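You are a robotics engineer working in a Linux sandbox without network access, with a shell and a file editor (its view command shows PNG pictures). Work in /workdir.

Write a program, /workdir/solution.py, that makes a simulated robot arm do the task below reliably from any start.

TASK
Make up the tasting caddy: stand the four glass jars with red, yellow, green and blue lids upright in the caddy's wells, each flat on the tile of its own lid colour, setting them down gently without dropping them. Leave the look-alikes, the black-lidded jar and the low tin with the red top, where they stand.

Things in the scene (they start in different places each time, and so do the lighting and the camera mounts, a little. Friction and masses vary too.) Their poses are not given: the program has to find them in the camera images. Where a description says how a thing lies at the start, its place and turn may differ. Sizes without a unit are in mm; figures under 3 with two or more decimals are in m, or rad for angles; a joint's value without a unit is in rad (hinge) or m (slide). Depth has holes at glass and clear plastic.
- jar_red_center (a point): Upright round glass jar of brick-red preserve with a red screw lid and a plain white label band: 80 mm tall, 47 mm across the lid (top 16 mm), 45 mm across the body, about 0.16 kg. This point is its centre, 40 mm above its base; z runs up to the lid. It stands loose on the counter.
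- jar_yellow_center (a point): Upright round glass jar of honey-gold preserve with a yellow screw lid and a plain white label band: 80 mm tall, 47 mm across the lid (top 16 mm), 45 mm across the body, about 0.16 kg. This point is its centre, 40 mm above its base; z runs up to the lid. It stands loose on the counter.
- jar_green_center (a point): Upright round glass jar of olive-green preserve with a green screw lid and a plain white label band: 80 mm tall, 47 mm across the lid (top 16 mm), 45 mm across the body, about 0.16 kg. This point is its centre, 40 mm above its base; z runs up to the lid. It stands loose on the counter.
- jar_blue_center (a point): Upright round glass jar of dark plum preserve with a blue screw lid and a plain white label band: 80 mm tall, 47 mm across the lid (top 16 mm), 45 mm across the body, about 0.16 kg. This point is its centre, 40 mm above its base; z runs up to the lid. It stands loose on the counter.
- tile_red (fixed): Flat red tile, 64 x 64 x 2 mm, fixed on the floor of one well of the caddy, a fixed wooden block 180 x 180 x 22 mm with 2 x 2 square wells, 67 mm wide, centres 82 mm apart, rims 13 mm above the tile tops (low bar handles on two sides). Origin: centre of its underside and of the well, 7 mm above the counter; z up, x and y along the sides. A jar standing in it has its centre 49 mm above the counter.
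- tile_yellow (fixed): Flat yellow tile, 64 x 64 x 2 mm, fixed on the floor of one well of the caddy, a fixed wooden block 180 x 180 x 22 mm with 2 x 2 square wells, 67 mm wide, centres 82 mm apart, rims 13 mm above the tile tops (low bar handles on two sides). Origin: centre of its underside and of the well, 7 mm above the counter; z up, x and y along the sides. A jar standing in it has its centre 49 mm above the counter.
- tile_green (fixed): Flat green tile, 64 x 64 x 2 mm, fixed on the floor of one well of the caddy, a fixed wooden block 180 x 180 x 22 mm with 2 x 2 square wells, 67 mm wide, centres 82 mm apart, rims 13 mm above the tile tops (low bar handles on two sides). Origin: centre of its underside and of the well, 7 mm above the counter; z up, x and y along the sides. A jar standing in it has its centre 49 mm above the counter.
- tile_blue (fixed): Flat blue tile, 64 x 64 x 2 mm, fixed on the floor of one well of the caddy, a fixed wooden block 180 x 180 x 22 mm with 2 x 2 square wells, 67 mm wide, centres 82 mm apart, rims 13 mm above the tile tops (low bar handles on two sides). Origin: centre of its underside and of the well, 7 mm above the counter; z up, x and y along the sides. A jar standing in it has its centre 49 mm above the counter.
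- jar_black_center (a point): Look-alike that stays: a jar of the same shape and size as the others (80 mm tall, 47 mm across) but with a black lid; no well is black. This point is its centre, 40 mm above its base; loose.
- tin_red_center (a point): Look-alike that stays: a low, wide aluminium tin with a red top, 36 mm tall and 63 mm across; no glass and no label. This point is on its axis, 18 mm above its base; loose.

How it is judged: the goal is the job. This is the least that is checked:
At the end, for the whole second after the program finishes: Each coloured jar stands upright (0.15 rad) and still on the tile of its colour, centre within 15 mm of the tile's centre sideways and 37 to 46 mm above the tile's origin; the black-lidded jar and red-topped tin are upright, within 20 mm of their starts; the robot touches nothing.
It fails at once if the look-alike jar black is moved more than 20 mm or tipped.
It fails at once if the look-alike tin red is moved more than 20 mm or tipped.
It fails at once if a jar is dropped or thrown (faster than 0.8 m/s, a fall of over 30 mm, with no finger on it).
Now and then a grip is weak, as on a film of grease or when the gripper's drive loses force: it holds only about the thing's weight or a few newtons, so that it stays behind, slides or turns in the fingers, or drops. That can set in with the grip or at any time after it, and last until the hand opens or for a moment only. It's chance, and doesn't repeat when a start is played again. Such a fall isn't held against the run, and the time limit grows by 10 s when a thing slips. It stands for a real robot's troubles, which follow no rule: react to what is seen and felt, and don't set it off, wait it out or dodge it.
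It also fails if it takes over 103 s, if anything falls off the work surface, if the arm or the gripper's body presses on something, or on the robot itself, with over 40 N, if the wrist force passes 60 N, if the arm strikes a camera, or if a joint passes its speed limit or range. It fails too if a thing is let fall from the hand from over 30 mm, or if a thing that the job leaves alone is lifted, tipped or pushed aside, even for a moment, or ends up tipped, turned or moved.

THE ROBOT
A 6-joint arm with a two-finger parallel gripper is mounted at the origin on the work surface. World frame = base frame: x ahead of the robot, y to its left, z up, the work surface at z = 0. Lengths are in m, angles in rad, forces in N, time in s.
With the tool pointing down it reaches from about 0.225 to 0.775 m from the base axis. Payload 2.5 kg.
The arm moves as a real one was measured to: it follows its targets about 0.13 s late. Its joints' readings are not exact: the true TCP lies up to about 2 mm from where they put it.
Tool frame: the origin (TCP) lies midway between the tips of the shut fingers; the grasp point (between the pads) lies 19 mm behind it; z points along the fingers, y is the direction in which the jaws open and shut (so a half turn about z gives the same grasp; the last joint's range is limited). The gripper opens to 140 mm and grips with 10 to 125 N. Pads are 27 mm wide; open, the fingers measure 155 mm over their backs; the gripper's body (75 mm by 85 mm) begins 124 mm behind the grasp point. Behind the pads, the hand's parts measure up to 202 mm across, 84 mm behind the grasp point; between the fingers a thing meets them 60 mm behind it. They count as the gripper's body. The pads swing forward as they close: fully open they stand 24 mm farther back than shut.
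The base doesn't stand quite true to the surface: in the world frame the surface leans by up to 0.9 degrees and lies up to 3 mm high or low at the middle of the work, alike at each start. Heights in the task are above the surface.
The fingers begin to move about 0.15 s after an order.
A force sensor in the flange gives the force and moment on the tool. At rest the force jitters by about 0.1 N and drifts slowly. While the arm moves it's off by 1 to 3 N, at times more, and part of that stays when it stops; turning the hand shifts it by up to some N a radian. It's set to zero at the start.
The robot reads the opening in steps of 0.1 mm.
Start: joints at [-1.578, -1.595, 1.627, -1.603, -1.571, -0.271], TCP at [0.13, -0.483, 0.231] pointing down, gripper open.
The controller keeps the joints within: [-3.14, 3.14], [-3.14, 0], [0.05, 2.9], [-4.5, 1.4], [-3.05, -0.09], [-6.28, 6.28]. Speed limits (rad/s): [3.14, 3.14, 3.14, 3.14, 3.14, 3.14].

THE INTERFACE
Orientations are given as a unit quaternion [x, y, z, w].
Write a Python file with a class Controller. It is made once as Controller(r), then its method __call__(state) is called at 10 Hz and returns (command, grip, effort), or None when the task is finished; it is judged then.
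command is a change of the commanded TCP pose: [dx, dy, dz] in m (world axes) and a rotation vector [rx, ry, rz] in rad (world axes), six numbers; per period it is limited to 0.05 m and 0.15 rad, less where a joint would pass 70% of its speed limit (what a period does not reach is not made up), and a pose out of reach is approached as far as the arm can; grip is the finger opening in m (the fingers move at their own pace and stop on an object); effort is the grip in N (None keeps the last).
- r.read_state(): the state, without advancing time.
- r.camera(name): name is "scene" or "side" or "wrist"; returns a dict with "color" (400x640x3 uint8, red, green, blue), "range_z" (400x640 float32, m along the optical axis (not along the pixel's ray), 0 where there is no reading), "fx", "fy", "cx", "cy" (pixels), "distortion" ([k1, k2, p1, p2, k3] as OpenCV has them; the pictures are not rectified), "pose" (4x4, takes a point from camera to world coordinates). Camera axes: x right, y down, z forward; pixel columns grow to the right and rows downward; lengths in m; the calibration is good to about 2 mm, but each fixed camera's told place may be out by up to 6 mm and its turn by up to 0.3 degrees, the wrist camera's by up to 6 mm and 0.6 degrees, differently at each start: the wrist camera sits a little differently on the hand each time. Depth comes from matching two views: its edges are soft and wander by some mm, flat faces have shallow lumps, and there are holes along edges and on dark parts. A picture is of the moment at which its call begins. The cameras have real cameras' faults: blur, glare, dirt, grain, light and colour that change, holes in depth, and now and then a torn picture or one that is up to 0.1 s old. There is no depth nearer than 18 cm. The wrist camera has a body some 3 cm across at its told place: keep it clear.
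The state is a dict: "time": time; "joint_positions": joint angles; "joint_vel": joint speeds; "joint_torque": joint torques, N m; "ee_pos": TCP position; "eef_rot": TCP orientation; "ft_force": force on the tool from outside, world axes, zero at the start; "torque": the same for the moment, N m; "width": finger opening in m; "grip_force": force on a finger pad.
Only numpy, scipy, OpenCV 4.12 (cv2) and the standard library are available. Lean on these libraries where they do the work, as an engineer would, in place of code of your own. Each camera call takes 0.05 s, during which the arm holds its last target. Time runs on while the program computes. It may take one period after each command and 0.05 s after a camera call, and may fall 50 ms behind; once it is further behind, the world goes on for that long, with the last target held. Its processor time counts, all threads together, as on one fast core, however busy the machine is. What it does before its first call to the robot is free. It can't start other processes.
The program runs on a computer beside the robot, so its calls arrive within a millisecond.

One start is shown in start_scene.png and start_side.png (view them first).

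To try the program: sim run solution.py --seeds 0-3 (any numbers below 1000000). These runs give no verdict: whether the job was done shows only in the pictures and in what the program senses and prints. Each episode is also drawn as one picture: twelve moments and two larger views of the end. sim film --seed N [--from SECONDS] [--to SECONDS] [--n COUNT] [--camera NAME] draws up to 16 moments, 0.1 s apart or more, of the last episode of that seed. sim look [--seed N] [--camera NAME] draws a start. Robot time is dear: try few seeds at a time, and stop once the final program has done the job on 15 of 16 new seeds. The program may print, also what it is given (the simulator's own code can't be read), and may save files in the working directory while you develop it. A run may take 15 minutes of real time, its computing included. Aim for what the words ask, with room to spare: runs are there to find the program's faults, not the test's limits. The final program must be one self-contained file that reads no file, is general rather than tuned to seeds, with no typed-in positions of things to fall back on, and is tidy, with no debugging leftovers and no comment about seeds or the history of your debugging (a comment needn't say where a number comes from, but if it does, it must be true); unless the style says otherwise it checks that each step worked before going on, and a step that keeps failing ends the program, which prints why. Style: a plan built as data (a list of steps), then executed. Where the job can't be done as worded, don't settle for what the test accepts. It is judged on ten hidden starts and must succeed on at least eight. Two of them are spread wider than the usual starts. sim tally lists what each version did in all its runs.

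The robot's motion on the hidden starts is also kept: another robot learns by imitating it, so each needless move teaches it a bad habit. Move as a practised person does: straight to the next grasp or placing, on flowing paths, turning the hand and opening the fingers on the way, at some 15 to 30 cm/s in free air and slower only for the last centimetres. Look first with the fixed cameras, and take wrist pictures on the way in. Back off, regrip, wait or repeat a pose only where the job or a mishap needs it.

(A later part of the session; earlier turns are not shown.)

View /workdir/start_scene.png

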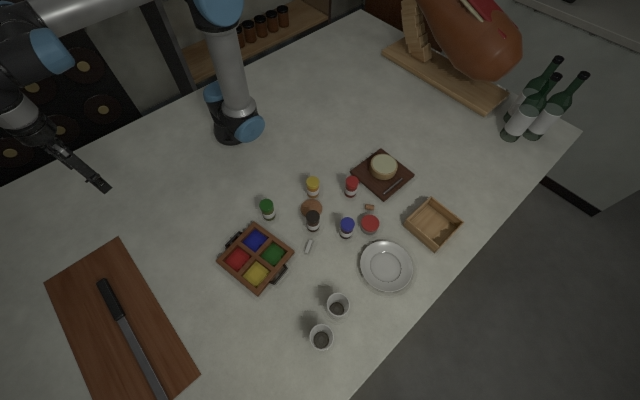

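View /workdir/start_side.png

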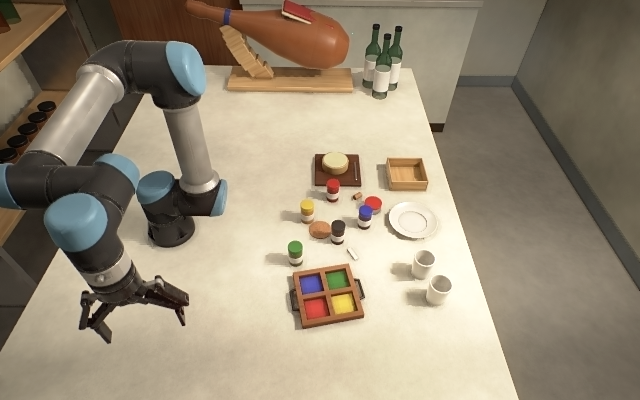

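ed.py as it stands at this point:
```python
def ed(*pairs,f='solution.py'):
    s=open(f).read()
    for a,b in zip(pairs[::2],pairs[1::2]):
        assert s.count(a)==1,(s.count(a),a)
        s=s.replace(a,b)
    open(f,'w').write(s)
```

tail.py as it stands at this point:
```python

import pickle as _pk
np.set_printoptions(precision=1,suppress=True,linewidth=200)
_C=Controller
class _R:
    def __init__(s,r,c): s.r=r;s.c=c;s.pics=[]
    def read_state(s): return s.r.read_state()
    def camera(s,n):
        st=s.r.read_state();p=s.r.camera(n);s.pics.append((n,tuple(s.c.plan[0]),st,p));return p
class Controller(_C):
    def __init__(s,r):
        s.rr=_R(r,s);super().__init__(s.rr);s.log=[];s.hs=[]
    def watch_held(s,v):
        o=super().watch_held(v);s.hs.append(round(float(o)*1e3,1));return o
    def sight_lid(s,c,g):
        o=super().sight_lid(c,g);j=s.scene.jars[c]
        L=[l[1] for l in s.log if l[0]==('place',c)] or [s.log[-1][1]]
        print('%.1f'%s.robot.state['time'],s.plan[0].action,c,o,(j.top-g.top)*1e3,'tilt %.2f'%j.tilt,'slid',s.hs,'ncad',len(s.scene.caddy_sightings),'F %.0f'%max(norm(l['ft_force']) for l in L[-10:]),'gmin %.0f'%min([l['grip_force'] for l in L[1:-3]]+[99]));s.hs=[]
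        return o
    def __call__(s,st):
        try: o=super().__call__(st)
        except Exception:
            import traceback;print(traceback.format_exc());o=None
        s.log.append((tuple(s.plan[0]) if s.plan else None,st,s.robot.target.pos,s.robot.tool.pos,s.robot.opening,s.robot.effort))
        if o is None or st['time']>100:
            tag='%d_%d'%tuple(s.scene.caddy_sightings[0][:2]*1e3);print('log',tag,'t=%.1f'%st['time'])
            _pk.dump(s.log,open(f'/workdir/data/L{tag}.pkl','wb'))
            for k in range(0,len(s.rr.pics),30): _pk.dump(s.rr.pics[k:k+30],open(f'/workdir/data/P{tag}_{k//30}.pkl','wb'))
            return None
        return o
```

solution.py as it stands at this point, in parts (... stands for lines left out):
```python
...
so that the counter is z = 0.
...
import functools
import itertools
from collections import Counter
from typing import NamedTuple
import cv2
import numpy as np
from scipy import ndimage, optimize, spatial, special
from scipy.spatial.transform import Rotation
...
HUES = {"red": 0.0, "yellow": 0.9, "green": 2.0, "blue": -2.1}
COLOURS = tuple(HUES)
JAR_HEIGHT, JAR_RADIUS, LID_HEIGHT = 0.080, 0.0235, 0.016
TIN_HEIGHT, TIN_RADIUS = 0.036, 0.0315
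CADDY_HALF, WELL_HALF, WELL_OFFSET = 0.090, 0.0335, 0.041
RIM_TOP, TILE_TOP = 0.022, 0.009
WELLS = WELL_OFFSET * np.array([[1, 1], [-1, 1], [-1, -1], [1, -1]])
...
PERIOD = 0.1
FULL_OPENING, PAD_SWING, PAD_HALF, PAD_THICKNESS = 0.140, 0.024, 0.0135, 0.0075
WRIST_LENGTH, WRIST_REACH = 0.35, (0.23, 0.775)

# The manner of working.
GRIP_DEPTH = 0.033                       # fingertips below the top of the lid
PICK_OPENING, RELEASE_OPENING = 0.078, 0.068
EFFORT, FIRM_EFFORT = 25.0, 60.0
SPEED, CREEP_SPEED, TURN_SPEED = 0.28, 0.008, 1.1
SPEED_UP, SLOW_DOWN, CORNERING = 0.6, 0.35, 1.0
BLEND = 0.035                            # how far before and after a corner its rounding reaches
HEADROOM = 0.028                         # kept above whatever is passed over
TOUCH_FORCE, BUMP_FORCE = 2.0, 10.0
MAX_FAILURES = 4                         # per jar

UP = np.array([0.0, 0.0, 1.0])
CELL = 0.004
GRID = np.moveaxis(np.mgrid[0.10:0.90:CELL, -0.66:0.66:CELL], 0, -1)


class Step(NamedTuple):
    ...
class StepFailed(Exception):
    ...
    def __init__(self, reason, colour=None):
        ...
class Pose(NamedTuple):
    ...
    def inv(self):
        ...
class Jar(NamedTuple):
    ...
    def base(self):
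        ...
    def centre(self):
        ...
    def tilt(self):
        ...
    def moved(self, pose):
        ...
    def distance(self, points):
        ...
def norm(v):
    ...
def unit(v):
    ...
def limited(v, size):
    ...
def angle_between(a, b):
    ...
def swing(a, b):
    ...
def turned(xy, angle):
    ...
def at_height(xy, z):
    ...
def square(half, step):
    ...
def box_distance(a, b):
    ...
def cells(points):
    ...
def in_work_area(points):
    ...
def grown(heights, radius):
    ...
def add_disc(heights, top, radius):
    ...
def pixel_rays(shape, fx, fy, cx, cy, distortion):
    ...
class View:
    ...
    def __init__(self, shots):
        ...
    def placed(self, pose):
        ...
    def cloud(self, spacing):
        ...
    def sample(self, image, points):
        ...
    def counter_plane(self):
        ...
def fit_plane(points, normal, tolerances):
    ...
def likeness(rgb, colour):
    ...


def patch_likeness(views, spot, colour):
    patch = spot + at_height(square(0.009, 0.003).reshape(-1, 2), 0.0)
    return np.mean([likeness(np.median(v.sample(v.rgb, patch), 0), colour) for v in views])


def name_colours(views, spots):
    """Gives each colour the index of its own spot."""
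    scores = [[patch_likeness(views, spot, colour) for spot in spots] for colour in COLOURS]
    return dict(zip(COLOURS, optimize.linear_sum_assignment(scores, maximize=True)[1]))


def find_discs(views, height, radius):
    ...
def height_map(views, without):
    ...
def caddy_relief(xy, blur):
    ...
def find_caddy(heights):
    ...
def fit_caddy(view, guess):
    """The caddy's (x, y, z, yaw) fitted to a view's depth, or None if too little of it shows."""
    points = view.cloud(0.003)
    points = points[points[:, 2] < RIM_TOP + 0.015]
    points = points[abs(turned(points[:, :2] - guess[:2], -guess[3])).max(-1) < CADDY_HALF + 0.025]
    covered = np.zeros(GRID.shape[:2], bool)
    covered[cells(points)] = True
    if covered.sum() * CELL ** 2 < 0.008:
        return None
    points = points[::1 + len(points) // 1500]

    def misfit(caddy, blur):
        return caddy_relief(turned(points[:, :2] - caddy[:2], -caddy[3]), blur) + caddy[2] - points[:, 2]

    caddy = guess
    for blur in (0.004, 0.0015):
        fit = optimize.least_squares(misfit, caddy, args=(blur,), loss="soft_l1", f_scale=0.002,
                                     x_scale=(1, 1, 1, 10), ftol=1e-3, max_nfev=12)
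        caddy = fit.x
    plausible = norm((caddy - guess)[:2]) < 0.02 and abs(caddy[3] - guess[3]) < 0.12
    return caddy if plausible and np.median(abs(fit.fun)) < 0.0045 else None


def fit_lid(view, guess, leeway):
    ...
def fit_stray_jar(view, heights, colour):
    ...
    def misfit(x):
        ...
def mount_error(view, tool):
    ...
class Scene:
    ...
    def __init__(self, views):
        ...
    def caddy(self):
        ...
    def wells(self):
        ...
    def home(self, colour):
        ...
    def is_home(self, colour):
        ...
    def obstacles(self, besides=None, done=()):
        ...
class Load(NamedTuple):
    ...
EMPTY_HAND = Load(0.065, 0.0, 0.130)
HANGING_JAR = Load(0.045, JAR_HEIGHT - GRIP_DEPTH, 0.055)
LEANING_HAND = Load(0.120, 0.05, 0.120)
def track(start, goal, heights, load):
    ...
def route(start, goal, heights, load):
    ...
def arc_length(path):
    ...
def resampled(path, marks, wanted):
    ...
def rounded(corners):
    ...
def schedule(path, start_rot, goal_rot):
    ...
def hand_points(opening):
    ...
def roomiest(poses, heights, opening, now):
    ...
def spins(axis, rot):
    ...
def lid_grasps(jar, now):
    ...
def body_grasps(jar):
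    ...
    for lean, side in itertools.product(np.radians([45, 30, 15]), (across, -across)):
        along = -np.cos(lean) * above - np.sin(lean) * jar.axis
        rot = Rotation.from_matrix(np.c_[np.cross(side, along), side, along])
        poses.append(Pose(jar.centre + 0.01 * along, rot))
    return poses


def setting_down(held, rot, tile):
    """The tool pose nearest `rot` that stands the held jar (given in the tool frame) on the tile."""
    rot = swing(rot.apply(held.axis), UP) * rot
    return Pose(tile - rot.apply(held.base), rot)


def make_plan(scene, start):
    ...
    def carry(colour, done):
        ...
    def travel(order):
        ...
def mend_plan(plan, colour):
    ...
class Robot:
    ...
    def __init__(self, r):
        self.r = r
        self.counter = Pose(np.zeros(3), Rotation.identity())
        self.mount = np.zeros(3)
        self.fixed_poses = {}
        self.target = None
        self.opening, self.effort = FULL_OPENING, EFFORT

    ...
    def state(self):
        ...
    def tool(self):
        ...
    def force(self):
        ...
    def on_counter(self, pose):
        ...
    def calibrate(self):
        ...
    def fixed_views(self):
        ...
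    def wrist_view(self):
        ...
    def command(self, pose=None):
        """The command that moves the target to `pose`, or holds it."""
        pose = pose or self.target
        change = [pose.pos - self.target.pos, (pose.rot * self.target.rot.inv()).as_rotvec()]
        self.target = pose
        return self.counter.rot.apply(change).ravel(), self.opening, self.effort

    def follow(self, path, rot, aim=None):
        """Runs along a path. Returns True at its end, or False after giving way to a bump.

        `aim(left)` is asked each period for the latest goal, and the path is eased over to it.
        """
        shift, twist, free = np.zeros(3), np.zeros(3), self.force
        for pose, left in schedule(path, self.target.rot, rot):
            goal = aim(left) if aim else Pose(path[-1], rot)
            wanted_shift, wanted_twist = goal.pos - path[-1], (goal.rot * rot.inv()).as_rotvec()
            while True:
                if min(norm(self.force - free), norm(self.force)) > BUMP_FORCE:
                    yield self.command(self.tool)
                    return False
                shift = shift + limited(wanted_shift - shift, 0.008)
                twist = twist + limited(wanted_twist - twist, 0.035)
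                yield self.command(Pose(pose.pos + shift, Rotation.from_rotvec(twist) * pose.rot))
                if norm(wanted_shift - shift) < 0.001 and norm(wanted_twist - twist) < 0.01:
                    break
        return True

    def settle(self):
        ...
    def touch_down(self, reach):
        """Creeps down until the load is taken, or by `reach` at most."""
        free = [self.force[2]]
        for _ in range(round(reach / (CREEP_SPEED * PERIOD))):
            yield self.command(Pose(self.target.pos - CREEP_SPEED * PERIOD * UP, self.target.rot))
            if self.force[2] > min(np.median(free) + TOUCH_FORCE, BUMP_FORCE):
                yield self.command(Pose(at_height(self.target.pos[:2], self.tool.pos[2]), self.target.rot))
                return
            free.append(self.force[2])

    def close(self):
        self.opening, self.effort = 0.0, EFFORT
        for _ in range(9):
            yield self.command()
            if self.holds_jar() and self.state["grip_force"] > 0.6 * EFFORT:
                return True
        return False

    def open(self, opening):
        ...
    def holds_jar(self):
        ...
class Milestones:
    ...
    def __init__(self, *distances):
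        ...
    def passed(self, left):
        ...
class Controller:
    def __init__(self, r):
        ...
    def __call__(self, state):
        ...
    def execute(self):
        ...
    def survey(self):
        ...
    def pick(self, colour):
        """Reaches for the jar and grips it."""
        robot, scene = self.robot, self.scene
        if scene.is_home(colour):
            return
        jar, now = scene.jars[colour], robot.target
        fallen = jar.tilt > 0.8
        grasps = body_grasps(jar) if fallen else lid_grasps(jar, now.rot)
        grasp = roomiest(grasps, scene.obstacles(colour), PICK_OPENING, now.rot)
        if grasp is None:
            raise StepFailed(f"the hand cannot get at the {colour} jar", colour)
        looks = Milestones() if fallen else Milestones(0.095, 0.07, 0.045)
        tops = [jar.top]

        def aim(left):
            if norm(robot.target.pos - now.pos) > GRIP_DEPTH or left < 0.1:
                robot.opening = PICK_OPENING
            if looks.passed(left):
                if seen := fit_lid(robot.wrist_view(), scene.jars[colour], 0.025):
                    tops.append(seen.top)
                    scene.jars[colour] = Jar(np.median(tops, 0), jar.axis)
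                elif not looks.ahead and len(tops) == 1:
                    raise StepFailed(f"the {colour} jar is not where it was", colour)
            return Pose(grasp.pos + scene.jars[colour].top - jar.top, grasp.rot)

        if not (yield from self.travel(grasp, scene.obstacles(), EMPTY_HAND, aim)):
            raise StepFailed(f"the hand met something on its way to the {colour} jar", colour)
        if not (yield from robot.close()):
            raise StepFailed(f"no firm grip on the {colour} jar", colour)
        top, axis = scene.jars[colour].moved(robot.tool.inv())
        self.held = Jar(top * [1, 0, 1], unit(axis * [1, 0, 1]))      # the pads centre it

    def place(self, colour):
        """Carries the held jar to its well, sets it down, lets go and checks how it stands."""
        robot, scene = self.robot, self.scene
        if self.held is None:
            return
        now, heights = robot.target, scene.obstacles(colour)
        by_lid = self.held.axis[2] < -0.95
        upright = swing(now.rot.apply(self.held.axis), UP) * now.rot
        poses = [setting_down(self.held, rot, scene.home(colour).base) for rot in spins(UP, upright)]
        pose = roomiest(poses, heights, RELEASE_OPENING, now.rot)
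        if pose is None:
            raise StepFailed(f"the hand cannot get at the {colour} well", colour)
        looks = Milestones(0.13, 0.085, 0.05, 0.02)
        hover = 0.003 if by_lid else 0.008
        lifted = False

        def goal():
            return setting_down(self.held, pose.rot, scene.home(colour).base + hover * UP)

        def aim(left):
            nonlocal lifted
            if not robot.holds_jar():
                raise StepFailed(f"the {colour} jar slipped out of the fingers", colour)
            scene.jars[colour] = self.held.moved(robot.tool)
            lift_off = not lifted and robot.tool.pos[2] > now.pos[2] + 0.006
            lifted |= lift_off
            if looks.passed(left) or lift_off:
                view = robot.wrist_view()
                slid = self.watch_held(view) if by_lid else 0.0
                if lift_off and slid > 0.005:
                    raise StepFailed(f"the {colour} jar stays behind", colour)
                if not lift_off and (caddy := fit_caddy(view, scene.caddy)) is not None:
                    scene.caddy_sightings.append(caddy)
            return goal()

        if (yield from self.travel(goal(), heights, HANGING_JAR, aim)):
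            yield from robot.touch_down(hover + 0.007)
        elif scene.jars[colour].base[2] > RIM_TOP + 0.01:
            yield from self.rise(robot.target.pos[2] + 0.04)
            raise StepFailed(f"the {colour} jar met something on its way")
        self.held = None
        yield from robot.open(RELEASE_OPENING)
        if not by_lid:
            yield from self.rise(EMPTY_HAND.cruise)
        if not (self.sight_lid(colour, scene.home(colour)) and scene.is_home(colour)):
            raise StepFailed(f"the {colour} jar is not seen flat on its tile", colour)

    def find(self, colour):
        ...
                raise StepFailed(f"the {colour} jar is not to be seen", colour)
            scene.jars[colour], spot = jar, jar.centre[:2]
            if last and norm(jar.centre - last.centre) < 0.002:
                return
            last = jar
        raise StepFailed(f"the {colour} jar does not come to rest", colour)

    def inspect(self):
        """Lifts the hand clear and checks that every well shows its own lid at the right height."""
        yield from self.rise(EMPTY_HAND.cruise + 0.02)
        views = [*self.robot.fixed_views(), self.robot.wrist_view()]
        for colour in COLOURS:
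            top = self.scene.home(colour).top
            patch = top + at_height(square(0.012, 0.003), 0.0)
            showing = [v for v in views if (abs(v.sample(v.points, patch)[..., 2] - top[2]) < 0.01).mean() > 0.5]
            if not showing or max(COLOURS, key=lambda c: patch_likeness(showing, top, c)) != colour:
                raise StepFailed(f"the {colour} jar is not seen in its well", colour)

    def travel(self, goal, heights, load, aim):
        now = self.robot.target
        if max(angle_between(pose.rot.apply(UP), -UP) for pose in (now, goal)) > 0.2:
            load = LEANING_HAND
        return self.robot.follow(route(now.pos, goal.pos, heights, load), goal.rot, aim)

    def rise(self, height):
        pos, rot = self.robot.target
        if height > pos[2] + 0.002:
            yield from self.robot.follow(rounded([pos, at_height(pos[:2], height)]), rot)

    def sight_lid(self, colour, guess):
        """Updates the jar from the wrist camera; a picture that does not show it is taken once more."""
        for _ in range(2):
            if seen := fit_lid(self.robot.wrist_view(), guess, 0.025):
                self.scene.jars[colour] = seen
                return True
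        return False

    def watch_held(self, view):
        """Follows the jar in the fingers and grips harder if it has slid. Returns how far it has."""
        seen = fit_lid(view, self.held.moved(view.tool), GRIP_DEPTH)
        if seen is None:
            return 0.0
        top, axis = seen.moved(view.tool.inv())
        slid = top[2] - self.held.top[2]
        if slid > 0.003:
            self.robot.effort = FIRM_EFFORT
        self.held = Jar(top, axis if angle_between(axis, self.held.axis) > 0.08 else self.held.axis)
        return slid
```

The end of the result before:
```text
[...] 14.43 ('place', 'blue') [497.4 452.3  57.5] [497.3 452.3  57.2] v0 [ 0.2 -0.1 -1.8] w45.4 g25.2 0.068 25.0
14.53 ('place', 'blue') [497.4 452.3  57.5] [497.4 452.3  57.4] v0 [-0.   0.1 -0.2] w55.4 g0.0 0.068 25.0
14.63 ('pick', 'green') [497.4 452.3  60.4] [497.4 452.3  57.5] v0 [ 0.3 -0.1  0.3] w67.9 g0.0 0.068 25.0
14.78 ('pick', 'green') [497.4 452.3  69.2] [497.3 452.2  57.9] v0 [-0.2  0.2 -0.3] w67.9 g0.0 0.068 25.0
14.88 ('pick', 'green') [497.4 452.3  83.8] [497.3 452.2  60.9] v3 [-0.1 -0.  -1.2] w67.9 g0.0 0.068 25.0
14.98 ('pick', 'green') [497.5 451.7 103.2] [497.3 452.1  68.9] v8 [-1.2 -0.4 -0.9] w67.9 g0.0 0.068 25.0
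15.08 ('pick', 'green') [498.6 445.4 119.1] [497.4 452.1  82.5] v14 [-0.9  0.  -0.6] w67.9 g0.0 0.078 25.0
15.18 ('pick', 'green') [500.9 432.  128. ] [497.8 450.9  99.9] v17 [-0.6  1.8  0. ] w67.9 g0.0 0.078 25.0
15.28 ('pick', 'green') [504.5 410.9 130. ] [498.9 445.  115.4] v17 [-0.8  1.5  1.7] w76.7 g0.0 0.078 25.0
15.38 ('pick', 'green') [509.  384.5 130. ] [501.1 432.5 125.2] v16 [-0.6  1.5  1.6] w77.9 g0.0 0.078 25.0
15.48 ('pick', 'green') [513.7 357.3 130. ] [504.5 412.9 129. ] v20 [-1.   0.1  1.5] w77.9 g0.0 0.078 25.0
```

```bash
cd /workdir; cat > rp.py <<'E'
import pickle,glob,sys,numpy as np,cv2
from solution import *
np.set_printoptions(precision=1,suppress=True,linewidth=200)
class Fake:
    def __init__(s,P): s.P=P;s.k=0
    def read_state(s): return s.P[min(s.k,len(s.P)-1)][2]
    def camera(s,n): s.k+=1;return s.P[s.k-1][3]
def load(tag):
    P=sum([pickle.load(open(f,'rb')) for f in sorted(glob.glob(f'data/P{tag}_*.pkl'))],[])
    f=Fake(P);c=Controller(f);c(None);return P,f,c
if __name__=='__main__':
    P,f,c=load(sys.argv[1]);o=[]
    for k,(n,step,st,p) in enumerate(P):
        if float(sys.argv[2])<=st['time']<=float(sys.argv[3]):
            im=p['color'][...,::-1].copy();cv2.putText(im,f"{k} {st['time']:.1f} {step}",(5,20),0,.7,(0,0,255),2);o.append(im)
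            if n!='wrist':continue
            f.k=k;v=c.robot.wrist_view();j=fit_lid(v,Jar(-.033*UP,-UP).moved(v.tool),.033);j=j and j.moved(v.tool.inv());q=fit_caddy(v,c.scene.caddy)
            print(k,'%.2f'%st['time'],step,j and (j.top*1e3,j.axis*100),None if q is None else (q-c.scene.caddy)*1e3)
    o=o[:12];o+=[o[0]*0]*(-len(o)%3);cv2.imwrite('a.png',np.vstack([np.hstack(o[i:i+3]) for i in range(0,len(o),3)]))
E
python3 rp.py 526_407 3 30 | grep place;python3 rp.py 523_385 3 30 | grep place
```

```text
10 4.33 ('place', 'yellow') (array([ -1.1,   0.3, -33.4]), array([  -1.1,   -0.8, -100. ])) None
11 6.08 ('place', 'yellow') (array([ -1.2,   0.5, -33.4]), array([  -0.4,   -0.4, -100. ])) None
12 6.23 ('place', 'yellow') (array([ -0.8,   0.1, -32.9]), array([   1. ,   -0.8, -100. ])) None
13 6.48 ('place', 'yellow') (array([ -1. ,   0.1, -32.8]), array([   0.8,   -0.4, -100. ])) [  2.5  -5.3  -0.8 -21.1]
14 6.73 ('place', 'yellow') (array([ -0.8,  -0.6, -32.7]), array([   0.9,   -0.5, -100. ])) [  1.6  -5.2  -0.8 -21.6]
15 8.08 ('place', 'yellow') (array([ -1.5,   0.6, -33. ]), array([   0.5,    0.1, -100. ])) [  1.4  -5.5  -0.5 -18.3]
19 11.38 ('place', 'blue') (array([ -0.4,   0.5, -33.3]), array([  -0.2,   -1. , -100. ])) None
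20 12.53 ('place', 'blue') (array([ -0.1,  -0.6, -33.2]), array([  -0.3,   -0.5, -100. ])) [ -0.5  -4.6  -0.5 -20. ]
21 12.78 ('place', 'blue') (array([  0.1,   0.4, -31.9]), array([   2.4,   -0.7, -100. ])) [  0.9  -5.3  -0.5 -20.5]
22 13.03 ('place', 'blue') (array([ -0.1,   0.2, -31.1]), array([  4. ,  -1.2, -99.9])) [  0.5  -5.8  -0.6 -20.6]
23 13.28 ('place', 'blue') (array([ -0.2,  -0.1, -31.1]), array([  4. ,  -0.4, -99.9])) [  0.3  -5.4  -0.7 -16.9]
24 14.63 ('place', 'blue') (array([ -3.8,   1.5, -31. ]), array([  -0.7,    0.7, -100. ])) [  0.6  -5.3  -0.5 -18.5]
28 17.73 ('place', 'green') (array([  0.3,  -0.4, -33.3]), array([  -0.7,    0.1, -100. ])) None
29 18.48 ('place', 'green') (array([ -0.2,  -0.5, -33.3]), array([  -0.3,   -0.5, -100. ])) None
30 18.63 ('place', 'green') (array([ -0.8,   0.3, -33.3]), array([  -0.4,   -0.5, -100. ])) [  1.1  -5.1  -0.5 -22.5]
31 18.88 ('place', 'green') (array([ -0.3,  -0.6, -33.3]), array([  -0.1,   -1.2, -100. ])) [  0.8  -5.5  -0.5 -24.3]
32 19.13 ('place', 'green') (array([ -0.3,   0.6, -33.3]), array([  -0.8,   -0.9, -100. ])) [  0.4  -5.9  -0.5 -23.1]
33 20.48 ('place', 'green') (array([ -0.2,   0.9, -33.3]), array([   0.2,   -0.7, -100. ])) [  0.7  -5.8  -0.2 -20.9]
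37 24.18 ('place', 'red') (array([  0.3,   0.2, -33.1]), array([  -0.5,   -0.4, -100. ])) None
38 25.33 ('place', 'red') (array([ -0.1,  -0.1, -33.2]), array([   0.5,   -0.8, -100. ])) None
39 25.48 ('place', 'red') (array([ -0.8,   0.5, -33.1]), array([  -0.6,   -0.4, -100. ])) None
40 25.73 ('place', 'red') (array([ -1.1,   0.4, -33.1]), array([  -0.8,    0. , -100. ])) None
41 25.98 ('place', 'red') (array([ -1. ,   0.4, -33.2]), array([   0.2,   -0.3, -100. ])) [  1.5  -5.3  -0.4 -26.6]
42 27.33 ('place', 'red') (array([ -0.9,   0.2, -33.2]), array([  -0.2,   -0.3, -100. ])) [  1.6  -5.2  -0.2 -21.3]
10 3.92 ('place', 'blue') (array([ -0.2,  -0.1, -33. ]), array([  -0.8,   -0.8, -100. ])) None
11 6.37 ('place', 'blue') (array([ -0.2,  -0.1, -33. ]), array([  -0.3,   -0.1, -100. ])) [ 8.1  2.3 -4.9  9.6]
12 6.52 ('place', 'blue') (array([ -0.2,  -0.1, -33. ]), array([   0.1,   -0.9, -100. ])) [ 8.   2.2 -5.2  7. ]
13 6.77 ('place', 'blue') (array([ -0.6,  -0.8, -32.9]), array([  -0. ,   -0.4, -100. ])) [ 7.8  1.5 -5.5  6.1]
14 7.02 ('place', 'blue') (array([ -0.5,  -0.6, -32.9]), array([  -0.4,   -0.7, -100. ])) [ 7.9  1.2 -5.6  6.3]
15 8.37 ('place', 'blue') (array([  0.9,  -0.5, -32.9]), array([   1. ,    0.2, -100. ])) [ 8.1  0.5 -5.6  3.5]
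19 12.37 ('place', 'green') (array([  0.3,   0.4, -33.2]), array([   0.1,    0.3, -100. ])) None
20 14.02 ('place', 'green') (array([ -0.4,  -0. , -33.1]), array([   0.3,   -0.3, -100. ])) None
21 14.27 ('place', 'green') (array([ -0.4,   0.8, -33.1]), array([   0. ,    0.5, -100. ])) None
22 14.52 ('place', 'green') (array([ -0.3,   0. , -33.1]), array([  -0. ,    0.1, -100. ])) [ 7.1  1.3 -5.7  6.4]
23 14.77 ('place', 'green') (array([  0.5,   0.3, -33.1]), array([   0.2,   -0.2, -100. ])) [ 7.6  1.4 -5.6  9.4]
24 16.12 ('place', 'green') (array([  0.8,   0.6, -33.1]), array([   0.5,    0.8, -100. ])) [ 8.3  1.2 -5.4  5.5]
28 19.22 ('place', 'yellow') (array([  0.7,   0.1, -33.3]), array([   0.8,   -1.4, -100. ])) None
29 20.17 ('place', 'yellow') (array([  0.5,  -0.3, -33.2]), array([  -0.1,   -0.7, -100. ])) [ 8.3  2.7 -4.3  5.2]
30 20.42 ('place', 'yellow') (array([  0.3,  -0.8, -33.2]), array([  -0.2,   -0.7, -100. ])) [ 8.2  2.4 -5.   8.4]
31 20.67 ('place', 'yellow') (array([  1.1,  -1.1, -33.2]), array([  -0. ,   -1.1, -100. ])) [ 8.1  2.  -5.3  6.6]
32 20.92 ('place', 'yellow') (array([  2.5,  -1.7, -33.2]), array([   0.1,   -0.9, -100. ])) [ 8.1  2.  -5.4  3.4]
33 22.27 ('place', 'yellow') (array([  2.7,  -0.7, -33.1]), array([  -0.1,    0.9, -100. ])) [ 7.8  1.7 -5.4  4.8]
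37 26.17 ('place', 'red') (array([  1.3,  -0.2, -33.2]), array([   0.1,   -0.4, -100. ])) None
38 27.62 ('place', 'red') (array([  0.8,  -0.5, -33.1]), array([  -0.5,   -0.6, -100. ])) [ 7.2  2.4 -3.8 12.4]
39 27.87 ('place', 'red') (array([  0.6,  -0.3, -33.1]), array([  -0.8,   -0.5, -100. ])) [ 7.8  2.8 -4.2  7.3]
40 28.12 ('place', 'red') (array([  0.8,  -0.6, -33.1]), array([  -0.2,   -0.7, -100. ])) [ 7.9  2.8 -4.6  4.5]
41 28.37 ('place', 'red') (array([  0.8,  -0.5, -33.1]), array([  -0.3,   -0.9, -100. ])) [ 8.   2.4 -5.   9.4]
42 29.82 ('place', 'red') (array([  0.5,   0.5, -33.1]), array([   0.2,    1. , -100. ])) [ 8.1  2.1 -4.8  7.3]
```

```bash
cd /workdir; python3 - <<'E'
from ed import ed
s=open('solution.py').read()
a=s.index("    def place(self, colour):");b=s.index("    def inspect(self):")
s=s[:a]+'''    def place(self, colour):
        """Sets the held jar on its tile and checks that it stands flat there."""
        if self.held:
            yield from self.put(colour, lambda: self.scene.home(colour).base)
        if not self.scene.is_home(colour):
            raise StepFailed(f"the {colour} jar is not flat on its tile", colour)

    def stand(self, colour):
        """Stands a jar that was picked up lying on a free spot nearby, to be gripped by its lid."""
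        spot = self.standing_spot(colour, self.held, self.robot.target)
        if spot is None:
            raise StepFailed(f"there is no room to stand the {colour} jar up", colour)
        yield from self.put(colour, lambda: spot)

    def find(self, colour):
        """After a mishap: finds the jar again, from where the hand is if it can."""
        robot, scene = self.robot, self.scene
        self.held = None
        yield from robot.open(PICK_OPENING)
        yield from robot.settle()
        standing = Jar(at_height(scene.jars[colour].centre[:2], JAR_HEIGHT), UP)
        if not (self.sight_lid(colour, standing) and scene.jars[colour].tilt < TILT_NOISE):
            yield from self.search(colour)
        if scene.jars[colour].tilt > FALLEN:
            self.plan[1:1] = [Step("pick", colour), Step("stand", colour)]

'''+s[b:]
a=s.index("    def travel(self, goal");
s=s[:a]+'''    def put(self, colour, spot):
        """Carries the held jar to `spot()`, sets it down, lets go and looks at how it stands."""
        robot, scene = self.robot, self.scene
        start, heights = robot.target, scene.obstacles(colour)
        pose = roomiest(ways_to_set_down(self.held, start.rot, spot()), heights, RELEASE_OPENING, start.rot)
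        if pose is None:
            raise StepFailed(f"the hand has no room to set the {colour} jar down", colour)
        by_lid = self.held.axis[2] < -0.95
        hover = 0.003 if by_lid else 0.008
        rising, nearing = Milestones(-0.006), Milestones(0.13, 0.085, 0.05, 0.02)
        gripped = self.held

        def goal():
            return setting_down(self.held, pose.rot, spot() + hover * UP)

        def aim(left):
            if not robot.holds_jar():
                raise StepFailed(f"the {colour} jar slipped out of the fingers", colour)
            if by_lid and rising.passed(start.pos[2] - robot.tool.pos[2]):
                self.watch_held(robot.wrist_view())
                if self.held.top[2] - gripped.top[2] > 0.005:
                    return None
            elif by_lid and nearing.passed(left):
                view = robot.wrist_view()
                self.watch_held(view)
                if (caddy := fit_caddy(view, scene.caddy)) is not None:
                    scene.caddy_sightings.append(caddy)
            scene.jars[colour] = self.held.moved(robot.tool)
            return goal()

        if not (yield from self.travel(goal(), heights, HANGING_JAR, aim)):
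            if norm((robot.tool.pos - start.pos)[:2]) < 0.02:
                yield from self.put_back(colour, gripped.moved(start))
            raise StepFailed(f"the {colour} jar slid in the fingers or met something", colour)
        yield from robot.touch_down(hover + 0.008)
        self.held = None
        yield from robot.open(RELEASE_OPENING)
        if not by_lid:
            yield from self.rise(EMPTY_HAND.cruise)
        if not self.sight_lid(colour, Jar(spot() + JAR_HEIGHT * UP, UP)):
            raise StepFailed(f"the {colour} jar is not seen where it was set down", colour)

    def put_back(self, colour, was):
        """Lowers a jar that has only just been lifted to where it was, if it is still in the fingers."""
        robot = self.robot
        self.scene.jars[colour] = was
        yield robot.command(robot.tool)
        yield from robot.settle()
        if robot.holds_jar():
            self.watch_held(robot.wrist_view())
            pos, rot = robot.target
            way = was.base + 0.002 * UP - self.held.moved(robot.target).base
            if way[2] < 0 and (yield from robot.follow(rounded([pos, pos + way]), rot)):
                yield from robot.touch_down(0.005)

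    def search(self, colour):
        """Looks for a lost jar with all cameras, then watches it from above until it is still."""
        robot, scene = self.robot, self.scene
        yield from self.rise(LOOKOUT_HEIGHT)
        heights = scene.obstacles(colour)
        for view in itertools.chain([robot.wrist_view()], robot.fixed_views()):
            if jar := fit_stray_jar(view, heights, colour):
                scene.jars[colour] = jar
                break
        level = swing(robot.target.rot.apply(UP), -UP) * robot.target.rot
        for _ in range(15):
            last = scene.jars[colour]
            lookout = at_height(limited((last.centre - level.apply(IN_CLEAR_VIEW))[:2], WRIST_REACH[1] - 0.04),
                                LOOKOUT_HEIGHT)
            if norm(lookout - robot.target.pos) > 0.04 or (level * robot.target.rot.inv()).magnitude() > 0.1:
                yield from robot.follow(rounded([robot.target.pos, lookout]), level)
            yield from robot.settle()
            jar = fit_stray_jar(robot.wrist_view(), heights, colour)
            if jar is None:
                raise StepFailed(f"the {colour} jar is not to be seen", colour)
            scene.jars[colour] = jar
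            if norm(jar.centre - last.centre) < 0.002:
                return
        raise StepFailed(f"the {colour} jar does not come to rest", colour)

    def standing_spot(self, colour, held, tool):
        """A free spot on the counter near the tool where the hand can stand the held jar, or None."""
        heights = self.scene.obstacles(colour)
        spots = GRID[::10, ::10][grown(heights, JAR_RADIUS + 0.025)[::10, ::10] < 0.005]
        spots = at_height(spots[norm(spots - tool.pos[:2]).argsort()[:40]], self.scene.caddy[2])
        return next((spot for spot in spots
                     if roomiest(ways_to_set_down(held, tool.rot, spot), heights, RELEASE_OPENING, tool.rot)), None)

'''+s[a:]
a=s.index("    def sight_lid(");
s=s[:a]+'''    def sight_lid(self, colour, guess):
        """Updates the jar from the wrist camera; a picture that does not show it is taken once more."""
        for _ in range(2):
            view = self.robot.wrist_view()
            seen = fit_lid(view, guess, 0.025)
            if seen and may_be([view], seen.top, colour):
                self.scene.jars[colour] = seen if seen.tilt > TILT_NOISE else Jar(seen.top, UP)
                return True
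        return False

    def watch_held(self, view):
        """Takes note if the jar has slid or turned in the fingers."""
        if seen := fit_lid(view, self.held.moved(view.tool), GRIP_DEPTH):
            top, axis = seen.moved(view.tool.inv())
            has_turned = angle_between(axis, self.held.axis) > TILT_NOISE
            if has_turned or abs(top[2] - self.held.top[2]) > 0.001 or norm(top - self.held.top) > 0.004:
                self.held = Jar(top, unit(axis * [1, 0, 1]) if has_turned else self.held.axis)
'''
open('solution.py','w').write(s)
ed("EFFORT, FIRM_EFFORT = 25.0, 60.0","EFFORT = 25.0",
"MAX_FAILURES = 4 ","""TILT_NOISE, FALLEN = 0.035, 0.8          # tilts below which a jar is upright, and above which it lies
LOOKOUT_HEIGHT = 0.16
IN_CLEAR_VIEW = (0.05, 0.0, 0.0)         # off the tool's axis, where the fingers hide nothing from the camera
MAX_FAILURES = 4 """,
"self.opening, self.effort = FULL_OPENING, EFFORT","self.opening = FULL_OPENING",
"self.opening, self.effort = 0.0, EFFORT","self.opening = 0.0",
"self.opening, self.effort\n","self.opening, EFFORT\n",
"jar.tilt > 0.8","jar.tilt > FALLEN",
"CELL ** 2 < 0.008","CELL ** 2 < 0.006",
"def name_colours(",'''def may_be(views, spot, colour):
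    """False if the spot clearly shows another of the colours."""
    return all(patch_likeness(views, spot, other) < 0.08 for other in COLOURS if other != colour)


def name_colours(''',
"not showing or max(COLOURS, key=lambda c: patch_likeness(showing, top, c)) != colour","not (showing and may_be(showing, top, colour))",
"def setting_down(held, rot, tile)","def setting_down(held, rot, spot)",
"""on the tile.\"\"\"
    rot = swing(rot.apply(held.axis), UP) * rot
    return Pose(tile - rot.apply(held.base), rot)
""","""on the spot.\"\"\"
    rot = swing(rot.apply(held.axis), UP) * rot
    return Pose(spot - rot.apply(held.base), rot)


def ways_to_set_down(held, rot, spot):
    return [Pose(spot - spun.apply(held.base), spun) for spun in spins(UP, setting_down(held, rot, spot).rot)]
""",
"""or False after giving way to a bump.

        `aim(left)` is asked each period for the latest goal, and the path is eased over to it.
""","""or False if it was bumped or called off.

        `aim(left)` is asked each period for the latest goal, and the path is eased over to it;
        an answer of None calls the move off.
""",
"""            wanted_shift, wanted_twist = goal""","""            if goal is None:
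                return False
            wanted_shift, wanted_twist = goal""",
"""                yield self.command(Pose(at_height(self.target.pos[:2], self.tool.pos[2]), self.target.rot))
""","""                resting = at_height(self.target.pos[:2], self.tool.pos[2] - 0.0004)
                yield self.command(Pose(resting, self.target.rot))
""",
"self.standing_spot(colour, self.held, self.robot.target)","self.standing_spot(colour)",
"def standing_spot(self, colour, held, tool)","def standing_spot(self, colour)",
"""        heights = self.scene.obstacles(colour)
        spots""","""        heights, held, tool = self.scene.obstacles(colour), self.held, self.robot.target
        spots""",
)
ed("o=super().watch_held(v);s.hs.append(round(float(o)*1e3,1));return o","super().watch_held(v);s.hs.append('%.0f/%.0f'%(s.held.top[2]*1e3,s.held.axis[0]*100))",
"'slid',s.hs","'held',' '.join(s.hs)",f='tail.py')
E
cat solution.py tail.py > dev.py; time sim run dev.py --seeds 6-11
```

```text
seed 6: stopped at 0.72 s: the program stopped with an error, or used up its computing time (0.72 s, 0.37 s of it while the program computed)
  peaks (forces smoothed over 0.04 s; joint_speed as a share of its limit): {'wrist_N': 0.02, 'joint_speed': 0.0}
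  printed:
    Traceback (most recent call last):
      File "/workdir/dev.py", line 988, in __call__
        s.log.append((tuple(s.plan[0]) if s.plan else None,st,s.robot.target.pos,s.robot.tool.pos,s.robot.opening,s.robot.effort))
                                                                                                                  ^^^^^^^^^^^^^^
    AttributeError: 'Robot' object has no attribute 'effort'
seed 7: stopped at 0.68 s: the program stopped with an error, or used up its computing time (0.68 s, 0.33 s of it while the program computed)
  peaks (forces smoothed over 0.04 s; joint_speed as a share of its limit): {'wrist_N': 0.02, 'joint_speed': 0.0}
  printed:
    Traceback (most recent call last):
      File "/workdir/dev.py", line 988, in __call__
        s.log.append((tuple(s.plan[0]) if s.plan else None,st,s.robot.target.pos,s.robot.tool.pos,s.robot.opening,s.robot.effort))
                                                                                                                  ^^^^^^^^^^^^^^
    AttributeError: 'Robot' object has no attribute 'effort'
seed 8: stopped at 0.75 s: the program stopped with an error, or used up its computing time (0.75 s, 0.4 s of it while the program computed)
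  peaks (forces smoothed over 0.04 s; joint_speed as a share of its limit): {'wrist_N': 0.02, 'joint_speed': 0.0}
  printed:
    Traceback (most recent call last):
      File "/workdir/dev.py", line 988, in __call__
        s.log.append((tuple(s.plan[0]) if s.plan else None,st,s.robot.target.pos,s.robot.tool.pos,s.robot.opening,s.robot.effort))
                                                                                                                  ^^^^^^^^^^^^^^
    AttributeError: 'Robot' object has no attribute 'effort'
seed 9: stopped at 0.72 s: the program stopped with an error, or used up its computing time (0.72 s, 0.38 s of it while the program computed)
  peaks (forces smoothed over 0.04 s; joint_speed as a share of its limit): {'wrist_N': 0.02, 'joint_speed': 0.0}
  printed:
    Traceback (most recent call last):
      File "/workdir/dev.py", line 988, in __call__
        s.log.append((tuple(s.plan[0]) if s.plan else None,st,s.robot.target.pos,s.robot.tool.pos,s.robot.opening,s.robot.effort))
                                                                                                                  ^^^^^^^^^^^^^^
    AttributeError: 'Robot' object has no attribute 'effort'
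seed 10: stopped at 0.75 s: the program stopped with an error, or used up its computing time (0.75 s, 0.4 s of it while the program computed)
  peaks (forces smoothed over 0.04 s; joint_speed as a share of its limit): {'wrist_N': 0.02, 'joint_speed': 0.0}
  printed:
    Traceback (most recent call last):
      File "/workdir/dev.py", line 988, in __call__
        s.log.append((tuple(s.plan[0]) if s.plan else None,st,s.robot.target.pos,s.robot.tool.pos,s.robot.opening,s.robot.effort))
                                                                                                                  ^^^^^^^^^^^^^^
    AttributeError: 'Robot' object has no attribute 'effort'
seed 11: stopped at 0.58 s: the program stopped with an error, or used up its computing time (0.58 s, 0.23 s of it while the program computed)
  peaks (forces smoothed over 0.04 s; joint_speed as a share of its limit): {'wrist_N': 0.02, 'joint_speed': 0.0}
  printed:
    Traceback (most recent call last):
      File "/workdir/dev.py", line 988, in __call__
        s.log.append((tuple(s.plan[0]) if s.plan else None,st,s.robot.target.pos,s.robot.tool.pos,s.robot.opening,s.robot.effort))
                                                                                                                  ^^^^^^^^^^^^^^
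    AttributeError: 'Robot' object has no attribute 'effort'
6 run

real	0m15.171s
user	0m0.036s
sys	0m0.016s
```

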